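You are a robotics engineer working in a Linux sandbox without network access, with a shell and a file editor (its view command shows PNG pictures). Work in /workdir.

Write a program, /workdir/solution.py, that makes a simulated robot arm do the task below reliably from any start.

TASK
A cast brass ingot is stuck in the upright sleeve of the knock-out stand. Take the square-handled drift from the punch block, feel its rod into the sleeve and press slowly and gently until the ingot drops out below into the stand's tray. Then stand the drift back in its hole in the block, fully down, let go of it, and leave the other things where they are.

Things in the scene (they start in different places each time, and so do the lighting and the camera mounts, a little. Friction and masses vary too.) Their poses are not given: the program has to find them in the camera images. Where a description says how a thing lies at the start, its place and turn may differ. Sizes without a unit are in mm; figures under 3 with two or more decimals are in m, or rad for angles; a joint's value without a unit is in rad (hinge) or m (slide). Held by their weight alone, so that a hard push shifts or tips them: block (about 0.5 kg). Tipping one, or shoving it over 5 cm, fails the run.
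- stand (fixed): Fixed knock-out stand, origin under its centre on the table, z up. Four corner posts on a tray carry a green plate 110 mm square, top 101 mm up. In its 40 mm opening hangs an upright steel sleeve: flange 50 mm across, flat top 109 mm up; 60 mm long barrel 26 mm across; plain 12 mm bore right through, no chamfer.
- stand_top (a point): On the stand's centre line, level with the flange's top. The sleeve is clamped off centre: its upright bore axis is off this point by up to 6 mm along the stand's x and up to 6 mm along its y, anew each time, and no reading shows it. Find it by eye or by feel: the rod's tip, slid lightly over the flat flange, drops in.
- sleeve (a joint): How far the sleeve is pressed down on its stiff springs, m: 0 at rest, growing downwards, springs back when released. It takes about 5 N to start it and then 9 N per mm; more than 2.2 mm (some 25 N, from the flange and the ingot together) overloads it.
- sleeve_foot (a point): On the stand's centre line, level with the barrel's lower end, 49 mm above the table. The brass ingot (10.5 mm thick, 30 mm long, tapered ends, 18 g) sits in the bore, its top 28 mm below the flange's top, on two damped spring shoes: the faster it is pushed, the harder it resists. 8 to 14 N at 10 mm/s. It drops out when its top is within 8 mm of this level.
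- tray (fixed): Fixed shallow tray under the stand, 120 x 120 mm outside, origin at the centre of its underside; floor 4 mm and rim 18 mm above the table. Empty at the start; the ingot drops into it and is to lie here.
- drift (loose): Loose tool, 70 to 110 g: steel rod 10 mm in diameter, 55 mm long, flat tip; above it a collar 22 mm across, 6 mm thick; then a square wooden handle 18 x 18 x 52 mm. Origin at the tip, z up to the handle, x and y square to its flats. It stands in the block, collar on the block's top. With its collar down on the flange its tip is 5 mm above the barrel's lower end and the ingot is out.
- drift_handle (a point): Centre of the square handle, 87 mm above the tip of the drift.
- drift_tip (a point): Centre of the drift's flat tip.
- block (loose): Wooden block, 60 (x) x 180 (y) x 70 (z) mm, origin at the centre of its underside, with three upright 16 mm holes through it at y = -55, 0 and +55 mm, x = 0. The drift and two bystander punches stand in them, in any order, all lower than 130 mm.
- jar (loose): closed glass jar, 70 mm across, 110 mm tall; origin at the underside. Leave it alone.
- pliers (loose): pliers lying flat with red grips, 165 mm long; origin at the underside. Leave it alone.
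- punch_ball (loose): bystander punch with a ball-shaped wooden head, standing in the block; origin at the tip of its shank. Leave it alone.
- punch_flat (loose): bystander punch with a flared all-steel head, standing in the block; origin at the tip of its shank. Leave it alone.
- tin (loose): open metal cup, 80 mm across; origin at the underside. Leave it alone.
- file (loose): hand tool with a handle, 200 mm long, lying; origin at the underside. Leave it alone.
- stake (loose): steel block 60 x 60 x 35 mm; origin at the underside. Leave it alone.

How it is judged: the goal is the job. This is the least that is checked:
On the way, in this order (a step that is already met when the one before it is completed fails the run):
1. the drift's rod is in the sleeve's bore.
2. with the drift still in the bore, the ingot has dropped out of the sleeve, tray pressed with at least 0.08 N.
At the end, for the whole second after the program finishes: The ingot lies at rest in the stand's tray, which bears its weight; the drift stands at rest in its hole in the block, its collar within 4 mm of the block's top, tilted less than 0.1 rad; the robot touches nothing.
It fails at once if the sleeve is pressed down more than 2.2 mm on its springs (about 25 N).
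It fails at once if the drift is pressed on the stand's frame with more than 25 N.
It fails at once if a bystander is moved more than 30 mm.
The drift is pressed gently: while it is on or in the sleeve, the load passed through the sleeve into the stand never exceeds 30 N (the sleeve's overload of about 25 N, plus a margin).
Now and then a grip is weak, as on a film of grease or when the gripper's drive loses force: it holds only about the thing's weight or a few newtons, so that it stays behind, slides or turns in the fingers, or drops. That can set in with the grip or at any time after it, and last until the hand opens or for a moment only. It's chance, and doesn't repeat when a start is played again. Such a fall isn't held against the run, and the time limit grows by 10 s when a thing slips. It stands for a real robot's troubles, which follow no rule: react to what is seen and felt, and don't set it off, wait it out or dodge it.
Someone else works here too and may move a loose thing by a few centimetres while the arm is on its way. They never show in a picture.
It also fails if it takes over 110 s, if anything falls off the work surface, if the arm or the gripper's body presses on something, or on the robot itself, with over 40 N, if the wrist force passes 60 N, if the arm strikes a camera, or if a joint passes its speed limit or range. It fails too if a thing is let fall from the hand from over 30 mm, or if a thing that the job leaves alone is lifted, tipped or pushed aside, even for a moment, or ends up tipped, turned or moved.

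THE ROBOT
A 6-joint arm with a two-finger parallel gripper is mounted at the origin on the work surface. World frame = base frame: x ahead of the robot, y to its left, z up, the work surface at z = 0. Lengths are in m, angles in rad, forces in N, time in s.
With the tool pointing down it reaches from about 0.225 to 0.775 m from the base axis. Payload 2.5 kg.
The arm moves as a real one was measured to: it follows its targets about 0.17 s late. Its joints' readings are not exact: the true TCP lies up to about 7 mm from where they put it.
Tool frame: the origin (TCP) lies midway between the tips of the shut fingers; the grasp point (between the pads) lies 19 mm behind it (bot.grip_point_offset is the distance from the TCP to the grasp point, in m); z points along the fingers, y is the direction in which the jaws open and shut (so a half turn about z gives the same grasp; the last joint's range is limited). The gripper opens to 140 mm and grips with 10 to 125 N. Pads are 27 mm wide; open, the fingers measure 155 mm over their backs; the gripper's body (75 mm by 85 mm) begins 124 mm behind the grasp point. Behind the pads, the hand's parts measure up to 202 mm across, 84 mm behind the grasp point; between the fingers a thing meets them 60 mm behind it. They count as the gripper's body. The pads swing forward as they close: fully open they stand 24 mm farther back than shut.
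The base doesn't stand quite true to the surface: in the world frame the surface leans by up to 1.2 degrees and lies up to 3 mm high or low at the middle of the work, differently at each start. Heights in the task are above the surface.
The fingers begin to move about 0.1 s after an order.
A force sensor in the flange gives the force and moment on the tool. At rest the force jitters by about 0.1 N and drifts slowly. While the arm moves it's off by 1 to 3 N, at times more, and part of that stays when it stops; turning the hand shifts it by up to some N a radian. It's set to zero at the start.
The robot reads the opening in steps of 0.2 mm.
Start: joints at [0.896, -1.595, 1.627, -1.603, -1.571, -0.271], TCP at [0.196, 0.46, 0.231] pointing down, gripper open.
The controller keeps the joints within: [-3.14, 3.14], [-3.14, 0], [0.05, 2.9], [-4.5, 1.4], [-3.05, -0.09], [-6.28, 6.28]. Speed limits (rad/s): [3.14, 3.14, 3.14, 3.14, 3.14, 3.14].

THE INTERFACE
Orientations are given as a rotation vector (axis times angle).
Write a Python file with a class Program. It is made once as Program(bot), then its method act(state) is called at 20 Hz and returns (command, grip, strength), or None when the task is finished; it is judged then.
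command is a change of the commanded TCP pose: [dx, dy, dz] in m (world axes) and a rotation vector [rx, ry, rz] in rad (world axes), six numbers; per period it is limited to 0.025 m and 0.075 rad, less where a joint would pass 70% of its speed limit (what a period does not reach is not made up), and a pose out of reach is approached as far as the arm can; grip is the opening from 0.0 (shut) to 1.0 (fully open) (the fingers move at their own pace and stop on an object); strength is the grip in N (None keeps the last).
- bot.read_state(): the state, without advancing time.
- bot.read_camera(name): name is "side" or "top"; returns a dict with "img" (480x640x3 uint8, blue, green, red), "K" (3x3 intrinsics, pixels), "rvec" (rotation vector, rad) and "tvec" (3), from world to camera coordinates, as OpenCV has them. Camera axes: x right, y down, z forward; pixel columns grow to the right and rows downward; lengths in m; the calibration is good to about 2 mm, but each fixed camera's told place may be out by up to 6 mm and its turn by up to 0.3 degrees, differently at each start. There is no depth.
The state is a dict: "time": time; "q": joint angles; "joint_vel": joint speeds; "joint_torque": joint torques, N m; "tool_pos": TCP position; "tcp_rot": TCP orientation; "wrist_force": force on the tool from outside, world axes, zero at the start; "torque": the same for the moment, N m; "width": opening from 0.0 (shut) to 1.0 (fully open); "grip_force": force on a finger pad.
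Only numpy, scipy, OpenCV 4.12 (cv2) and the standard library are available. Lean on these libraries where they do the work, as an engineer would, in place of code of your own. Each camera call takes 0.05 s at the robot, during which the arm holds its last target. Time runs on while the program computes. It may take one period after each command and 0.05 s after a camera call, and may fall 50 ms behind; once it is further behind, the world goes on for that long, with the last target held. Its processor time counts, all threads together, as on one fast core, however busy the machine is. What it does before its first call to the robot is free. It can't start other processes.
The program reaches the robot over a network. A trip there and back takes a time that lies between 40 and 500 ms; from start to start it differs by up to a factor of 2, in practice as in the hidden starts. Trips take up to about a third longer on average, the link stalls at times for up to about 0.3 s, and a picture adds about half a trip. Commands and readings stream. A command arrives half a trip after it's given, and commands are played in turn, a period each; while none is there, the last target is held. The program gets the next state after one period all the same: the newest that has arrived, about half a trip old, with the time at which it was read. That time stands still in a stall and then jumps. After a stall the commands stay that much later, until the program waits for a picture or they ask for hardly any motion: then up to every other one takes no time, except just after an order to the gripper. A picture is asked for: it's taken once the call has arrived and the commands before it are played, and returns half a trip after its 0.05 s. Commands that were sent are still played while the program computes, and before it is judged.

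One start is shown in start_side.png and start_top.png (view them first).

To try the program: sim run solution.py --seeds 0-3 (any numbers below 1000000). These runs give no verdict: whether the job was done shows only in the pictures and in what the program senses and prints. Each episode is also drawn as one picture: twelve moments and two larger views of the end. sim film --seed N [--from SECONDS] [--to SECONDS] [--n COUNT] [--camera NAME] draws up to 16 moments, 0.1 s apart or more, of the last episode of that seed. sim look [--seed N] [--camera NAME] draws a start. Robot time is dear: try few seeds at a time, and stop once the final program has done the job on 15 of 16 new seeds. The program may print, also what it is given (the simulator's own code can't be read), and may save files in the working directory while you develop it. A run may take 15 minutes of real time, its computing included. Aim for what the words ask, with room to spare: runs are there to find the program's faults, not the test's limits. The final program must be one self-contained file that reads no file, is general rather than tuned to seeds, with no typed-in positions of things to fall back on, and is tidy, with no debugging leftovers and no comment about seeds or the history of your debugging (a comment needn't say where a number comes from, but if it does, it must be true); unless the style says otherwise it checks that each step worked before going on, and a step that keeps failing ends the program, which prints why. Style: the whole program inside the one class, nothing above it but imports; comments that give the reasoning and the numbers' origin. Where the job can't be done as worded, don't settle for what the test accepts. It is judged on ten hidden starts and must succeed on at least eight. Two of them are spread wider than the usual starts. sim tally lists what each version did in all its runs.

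View /workdir/start_side.png

View /workdir/start_top.png

```bash
cd /workdir; ls -la; sim --help; sim run --help; sim look --help; sim film --help; nproc; python3 -V
```

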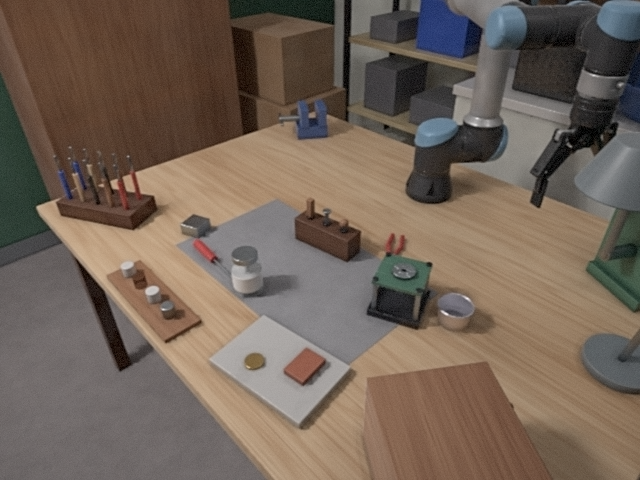

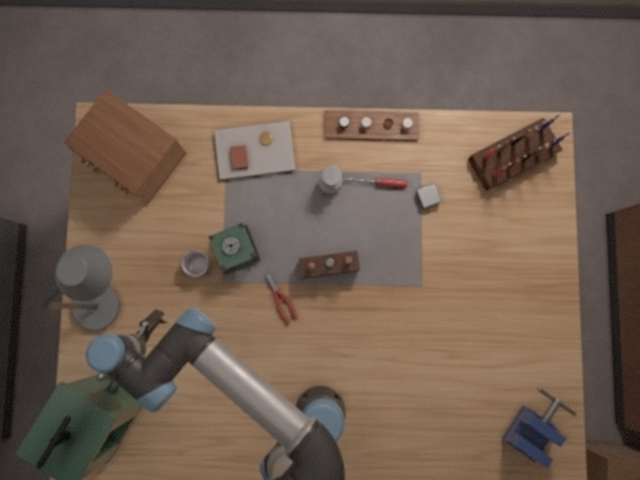

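```text
total 820
drwxr-xr-x  3 agent agent   4096 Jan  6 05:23 .
drwxr-xr-x 23 root  root    4096 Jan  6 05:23 ..
drwxr-xr-x  2 agent agent   4096 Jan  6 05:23 pics
-rw-r--r--  1 agent agent 453372 Jan  1  1970 start_side.png
-rw-r--r--  1 agent agent 370727 Jan  1  1970 start_top.png
usage: sim [-h] {run,look,film,tally} ...

positional arguments:
  {run,look,film,tally}

options:
  -h, --help            show this help message and exit
usage: sim run [-h] [--seeds SEEDS] [--film] program

positional arguments:
  program

options:
  -h, --help     show this help message and exit
  --seeds SEEDS
  --film
usage: sim look [-h] [--seed SEED] [--camera CAMERA]

options:
  -h, --help       show this help message and exit
  --seed SEED
  --camera CAMERA
usage: sim film [-h] [--seed SEED] [--from START] [--to STOP] [--n N]
                [--camera CAMERA]

options:
  -h, --help       show this help message and exit
  --seed SEED
  --from START
  --to STOP
  --n N
  --camera CAMERA
4
Python 3.13.15
```

```bash
cd /workdir; sim look --seed 1; sim look --seed 2 --camera top; ls -la pics; sim tally
cat > cap.py <<'E'
import numpy as np, cv2, pickle, time, os
class Program:
    def __init__(s,bot):
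        s.bot=bot
    def act(s,st):
        d={'st':st}
        for n in('side','top'):
            d[n]=[s.bot.read_camera(n) for i in range(4)]
        st2=s.bot.read_state()
        print(st, st2['time'], s.bot.grip_point_offset, [a for a in dir(s.bot) if a[0]!='_'])
        for n in('side','top'):
            c=d[n][0];R=cv2.Rodrigues(np.array(c['rvec']))[0]
            print(n,c['K'],-R.T@c['tvec'],R[2])
        os.makedirs('caps',exist_ok=True)
        i=len(os.listdir('caps'))
        pickle.dump(d,open('caps/%d_%d.pk'%(time.time()*1000,os.getpid()),'wb'))
        return None
E
sim run cap.py --seeds 0-1; ls caps pics
```

```text
picture: /workdir/pics/look_1.png
picture: /workdir/pics/look_2.png
total 828
drwxr-xr-x 2 agent agent   4096 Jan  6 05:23 .
drwxr-xr-x 3 agent agent   4096 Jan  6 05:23 ..
-rw-r--r-- 1 agent agent 459583 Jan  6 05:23 look_1.png
-rw-r--r-- 1 agent agent 374481 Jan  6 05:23 look_2.png
no runs yet
seed 0: ran (3.93 s)
  peaks (forces smoothed over 0.04 s; joint_speed as a share of its limit): {'wrist_N': 0.03, 'joint_speed': 0.0}
  printed:
    {'time': 0.0, 'q': array([ 0.895692, -1.5945  ,  1.627212, -1.6035  , -1.5708  , -0.27132 ]), 'joint_vel': array([ 0.00129127, -0.00012881, -0.00209555, -0.00061283, -0.00144957,
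           -0.00058362]), 'joint_torque': array([-2.03500482e-02, -2.30944962e+01, -2.36529796e+01, -2.62297112e+00,
           -1.42786008e-02,  8.66771479e-03]), 'tool_pos': array([0.1964562 , 0.45979266, 0.23119296]), 'tcp_rot': array([ 2.62176756e+00,  1.73086719e+00, -1.06753114e-05]), 'wrist_force': array([0., 0., 0.]), 'torque': array([-5.09248747e-05, -7.16529256e-04,  4.33435999e-04]), 'grip_force': 0.0, 'width': 1.0003499999999999} 2.55 0.0188 ['MotionError', 'grip_point_offset', 'read_camera', 'read_state']
    side [[471.43166085   0.         324.17872214]
     [  0.         471.43166085 239.51839274]
     [  0.           0.           1.        ]] [1.15779624 0.72876094 0.75234214] [-0.55147878 -0.60062415 -0.57889704]
    top [[595.88589312   0.         308.02685644]
     [  0.         595.88589312 234.07739109]
     [  0.           0.           1.        ]] [0.29559815 0.02843292 1.81962797] [ 0.1331952   0.00943029 -0.99104496]
seed 1: ran (4.13 s)
  peaks (forces smoothed over 0.04 s; joint_speed as a share of its limit): {'wrist_N': 0.03, 'joint_speed': 0.0}
  printed:
    {'time': 0.0, 'q': array([ 0.895704, -1.5945  ,  1.6272  , -1.603512, -1.5708  , -0.271296]), 'joint_vel': array([-6.03304408e-04,  9.42099236e-05, -9.83830728e-04, -1.48762388e-04,
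            1.73055389e-03,  1.16787715e-03]), 'joint_torque': array([-4.53430758e-01, -2.22778570e+01, -2.36962498e+01, -2.65815394e+00,
            9.67411026e-05,  2.01523282e-02]), 'tool_pos': array([0.19645594, 0.45980158, 0.23120006]), 'tcp_rot': array([-2.62178189e+00, -1.73085407e+00, -2.52015242e-05]), 'wrist_force': array([0., 0., 0.]), 'torque': array([0.00830498, 0.00553634, 0.00312941]), 'grip_force': 0.0, 'width': 1.0003499999999999} 2.725 0.0188 ['MotionError', 'grip_point_offset', 'read_camera', 'read_state']
    side [[471.43166085   0.         324.17872214]
     [  0.         471.43166085 239.51839274]
     [  0.           0.           1.        ]] [1.16920515 0.75258929 0.74631416] [-0.55871914 -0.60295514 -0.56945414]
    top [[595.88589312   0.         308.02685644]
     [  0.         595.88589312 234.07739109]
     [  0.           0.           1.        ]] [0.30706681 0.06096127 1.84244437] [ 1.21701937e-01 -6.97800298e-05 -9.92566690e-01]
2 run
caps:
1799213026163_970.pk
1799213026591_968.pk

pics:
look_1.png
look_2.png
```

```bash
cd /workdir; rm caps/*; sed -i 's/range(4)/range(3)/; /print(st, /d' cap.py; sed -i "s/print(n,c\['K'\],/print(n,/" cap.py; for s in $(seq 0 15); do sim run cap.py --seeds $s | grep -E "side|top" | tr '\n' ' '; echo; mv caps/*_*.pk caps/s$s.pk; done
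cat > v.py <<'E'
import pickle,cv2,numpy as np
for n in('side','top'):
  for k in range(2):
    ims=[]
    for s in range(k*8,k*8+8):
        d=pickle.load(open(f'caps/s{s}.pk','rb'))
        im=np.mean([c['img'] for c in d[n]],0).astype(np.uint8)
        im=im[120:400,130:530] if n=='side' else im[100:380,120:520]
        im=cv2.resize(im,None,fx=1.25,fy=1.25,interpolation=cv2.INTER_CUBIC)
        cv2.putText(im,str(s),(5,20),0,.7,(0,255,255),2);ims.append(im)
    cv2.imwrite(f'pics/m_{n}{k}.png',np.vstack([np.hstack(ims[:4]),np.hstack(ims[4:])]))
E
python3 v.py
```

```text
    side [1.15779624 0.72876094 0.75234214] [-0.55147878 -0.60062415 -0.57889704]     top [0.29559815 0.02843292 1.81962797] [ 0.1331952   0.00943029 -0.99104496] 
    side [1.16920515 0.75258929 0.74631416] [-0.55871914 -0.60295514 -0.56945414]     top [0.30706681 0.06096127 1.84244437] [ 1.21701937e-01 -6.97800298e-05 -9.92566690e-01] 
    side [1.15104462 0.74393826 0.79130109] [-0.52184825 -0.60217492 -0.60420176]     top [0.28134597 0.04981446 1.84432216] [ 0.14036102 -0.00276717 -0.99009652] 
    side [1.12219782 0.75663487 0.7568615 ] [-0.53371278 -0.62375564 -0.57103377]     top [0.26536614 0.04881745 1.8372753 ] [ 0.13633028  0.01120927 -0.99060002] 
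    side [1.18108847 0.7262119  0.765104  ] [-0.5779502  -0.58895433 -0.564895  ]     top [0.30077255 0.0531167  1.84557796] [ 0.13013193  0.00889424 -0.99145679] 
    side [1.13936203 0.73602827 0.77254007] [-0.54452039 -0.60403739 -0.58192472]     top [0.28901848 0.03876666 1.82772319] [ 0.12958691  0.00484857 -0.99155621] 
    side [1.16847806 0.73652038 0.75149961] [-0.57207282 -0.6032517  -0.55571582]     top [0.34134484 0.03785888 1.83596391] [ 0.10909108  0.00293051 -0.99402744] 
    side [1.13260328 0.72092307 0.78014805] [-0.54237058 -0.57647081 -0.61115919]     top [0.25861021 0.0205186  1.82024058] [ 0.15308952  0.02721001 -0.98783765] 
    side [1.17646482 0.74074692 0.77588565] [-0.56323369 -0.59496928 -0.57339286]     top [0.32066727 0.07045204 1.83632139] [ 0.11547006 -0.01953194 -0.99311891] 
    side [1.18083901 0.75904049 0.75045903] [-0.55234006 -0.60733242 -0.57102345]     top [0.31262393 0.07173807 1.84497574] [ 0.12652047 -0.01062086 -0.99190714] 
    side [1.1830054  0.75150358 0.77783652] [-0.5558287  -0.59891344 -0.57650425]     top [0.33948209 0.03738486 1.85133525] [ 0.09415057  0.00500881 -0.99554537] 
    side [1.15820315 0.74015466 0.78273166] [-0.55832919 -0.57827531 -0.59486652]     top [0.27006954 0.06323418 1.84410132] [ 0.14090803  0.00217949 -0.99002029] 
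    side [1.13042554 0.76200399 0.77829108] [-0.52272067 -0.60345128 -0.60217079]     top [0.27190016 0.08523464 1.82842763] [ 0.14324449 -0.01873159 -0.98951005] 
    side [1.15437685 0.73828918 0.77008384] [-0.55266952 -0.60284354 -0.57544424]     top [0.33397216 0.04598419 1.84684562] [ 0.11214777  0.00887428 -0.99365191] 
    side [1.14174776 0.73963794 0.76100685] [-0.53843461 -0.61669526 -0.5742605 ]     top [0.29168212 0.07254902 1.83346182] [ 0.12084929 -0.01271759 -0.9925894 ] 
    side [1.14954618 0.73677806 0.78278622] [-0.53894644 -0.59140553 -0.5998135 ]     top [0.27828708 0.03498982 1.83997436] [ 0.13172625  0.02055213 -0.99107306]
```

View /workdir/pics/m_side0.png

View /workdir/pics/m_top0.png

View /workdir/pics/m_side1.png

View /workdir/pics/m_top1.png

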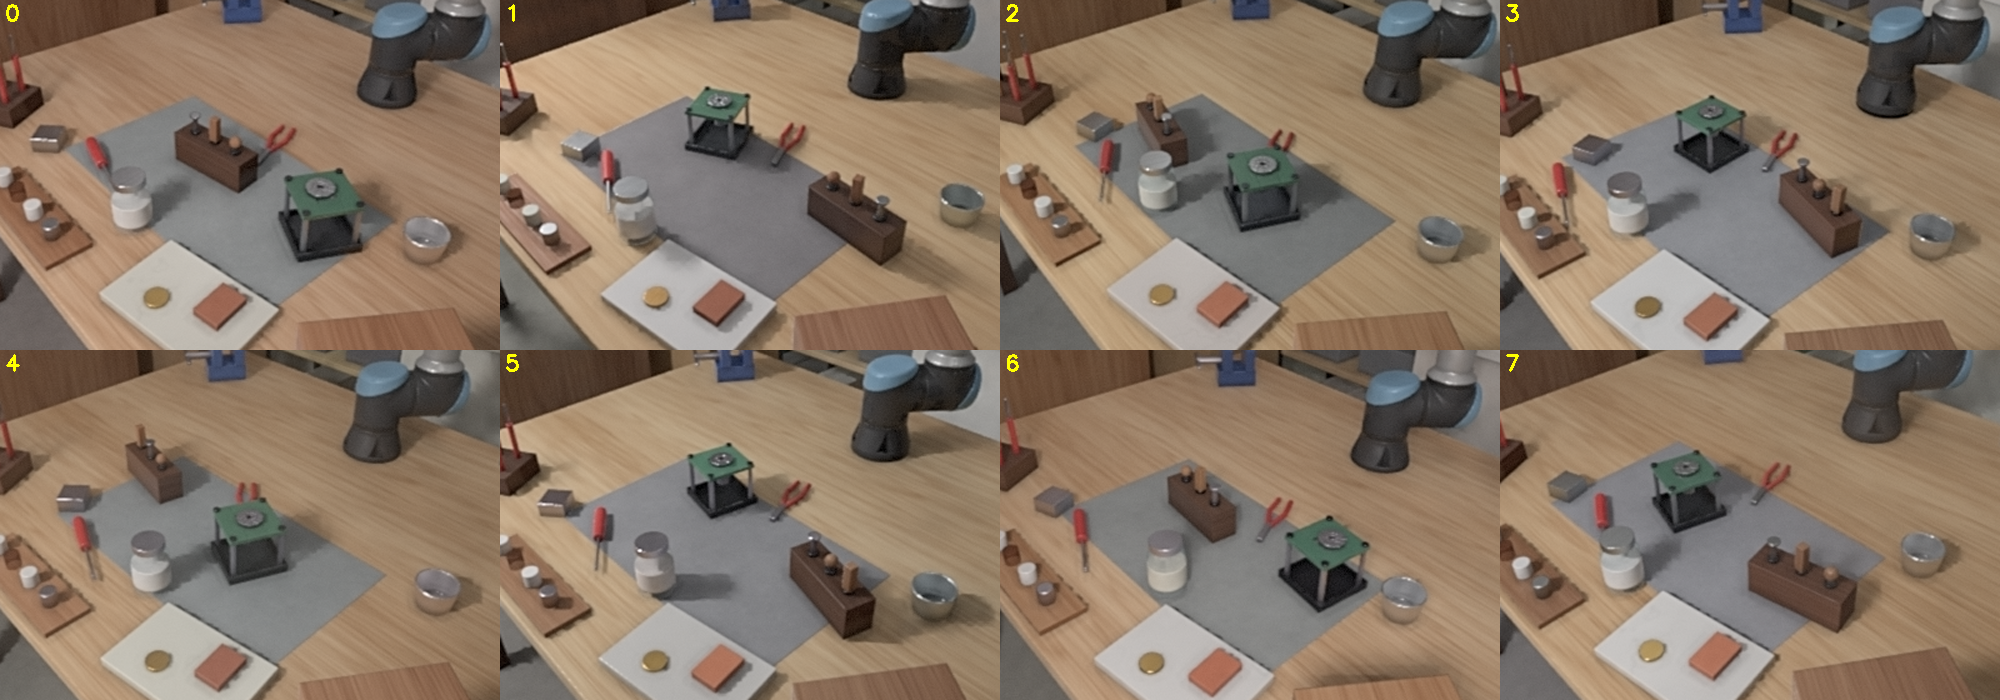

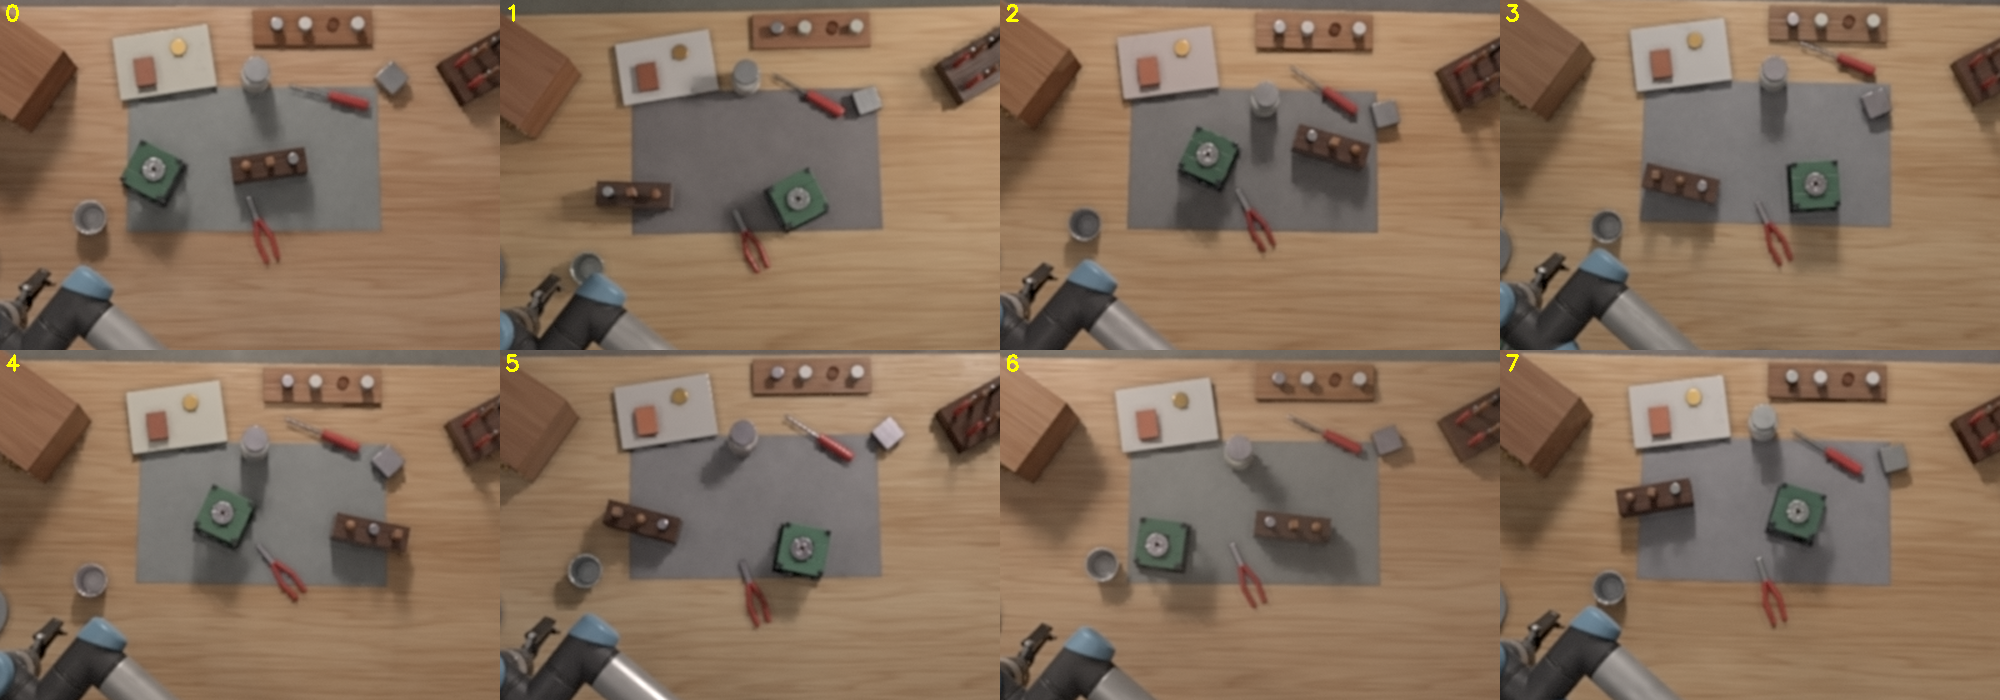

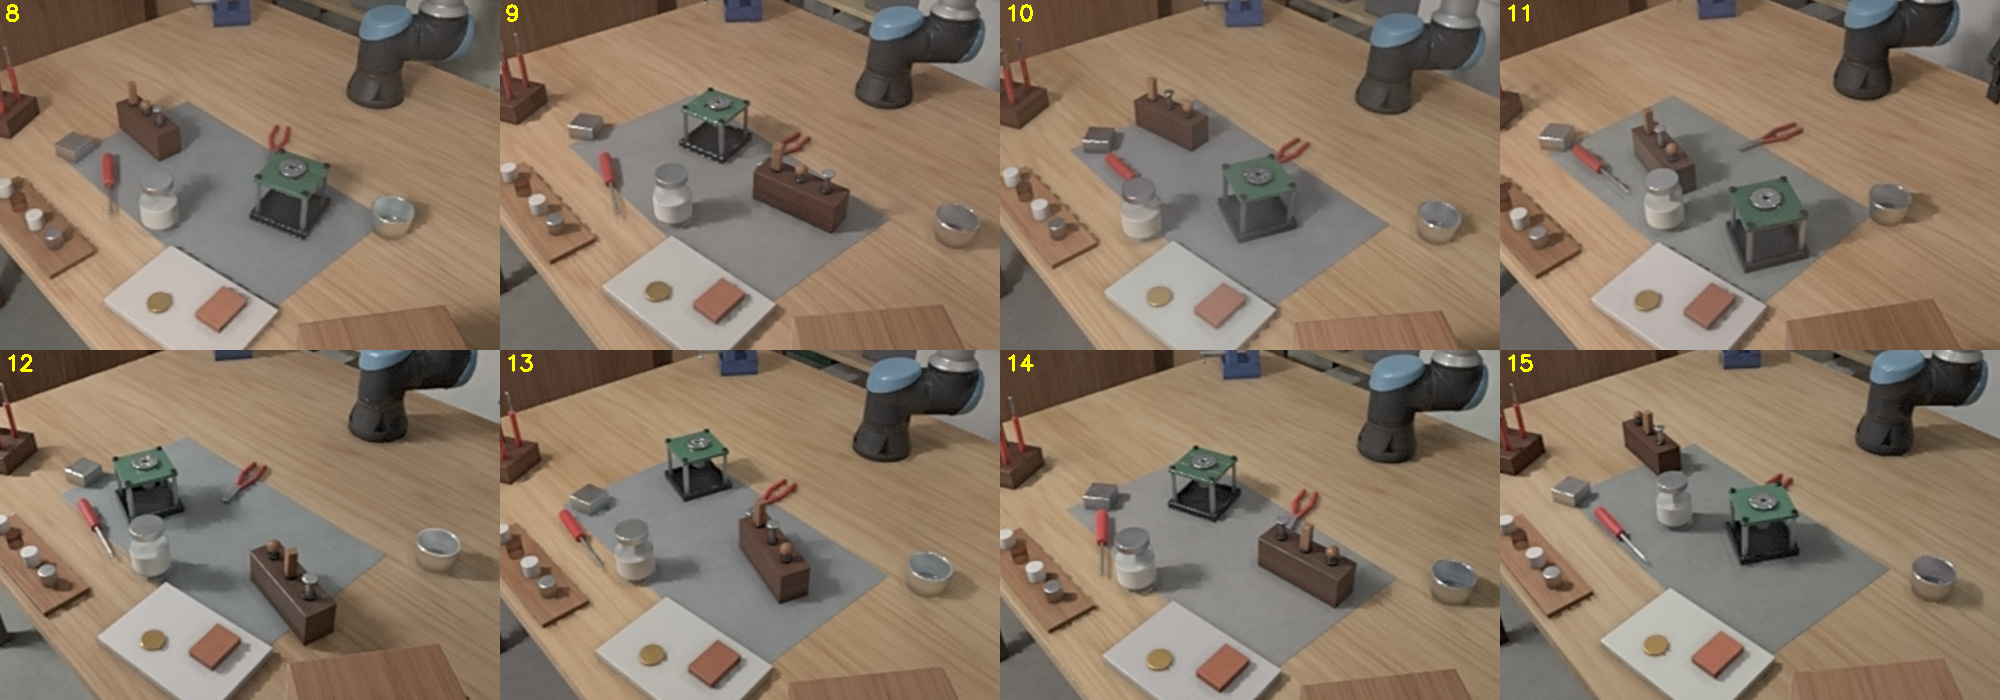

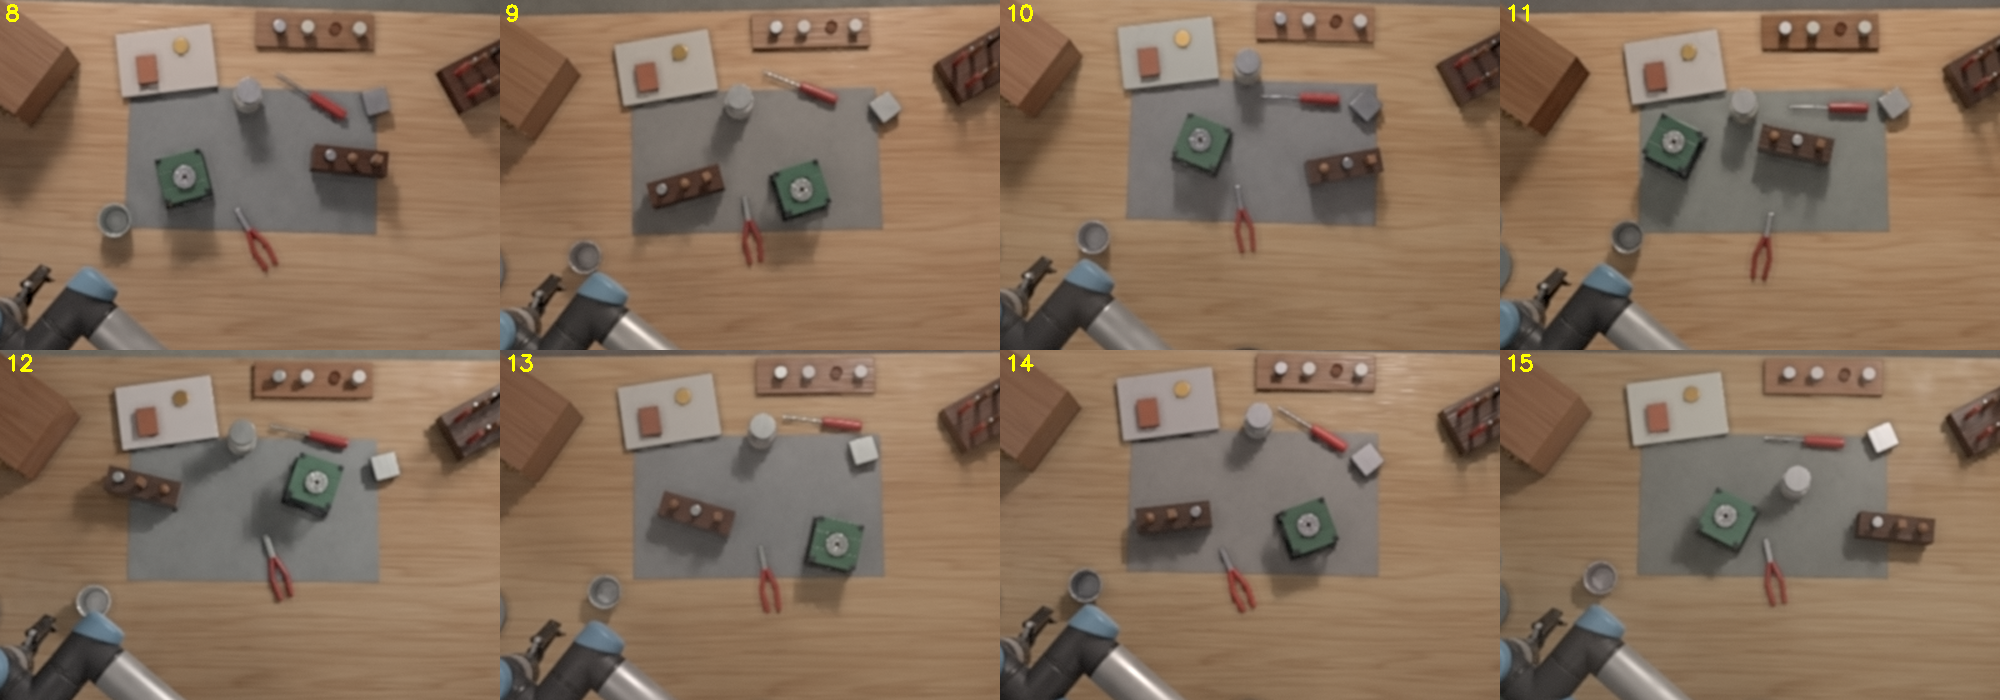

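```bash
cd /workdir; cat > v2.py <<'E'
import pickle,cv2,numpy as np
B={0:((215,152),(268,165)),1:((357,210),(133,195)),2:((162,130),(330,147)),3:((318,205),(180,185)),5:((330,230),(142,172)),11:((163,158),(296,145)),15:((152,90),(395,178)),12:((292,240),(143,138))}
for n in(0,1):
    ims=[]
    for s,b in B.items():
        d=pickle.load(open(f'caps/s{s}.pk','rb'))
        im=np.mean([c['img'] for c in d[('side','top')[n]][:1]],0).astype(np.uint8)
        x,y=np.array(b[n])/1.25+((130,120),(120,100))[n];x=int(x);y=int(y)
        im=cv2.resize(im[y-48:y+42,x-45:x+45],None,fx=5.5,fy=5.5,interpolation=cv2.INTER_CUBIC)
        cv2.putText(im,str(s),(5,20),0,.7,(0,255,255),2);ims.append(im)
    cv2.imwrite(f'pics/z{n}.png',np.vstack([np.hstack(ims[:4]),np.hstack(ims[4:])]))
d=pickle.load(open(f'caps/s0.pk','rb'))
for n in ('side','top'):print(np.std(d[n][0]['img'].astype(float)-d[n][1]['img']),d[n][0].keys())
E
python3 v2.py
```

View /workdir/pics/z0.png

View /workdir/pics/z1.png

```text
3.9973110610830935 dict_keys(['img', 'K', 'rvec', 'tvec'])
2.3879052458266856 dict_keys(['img', 'K', 'rvec', 'tvec'])
```

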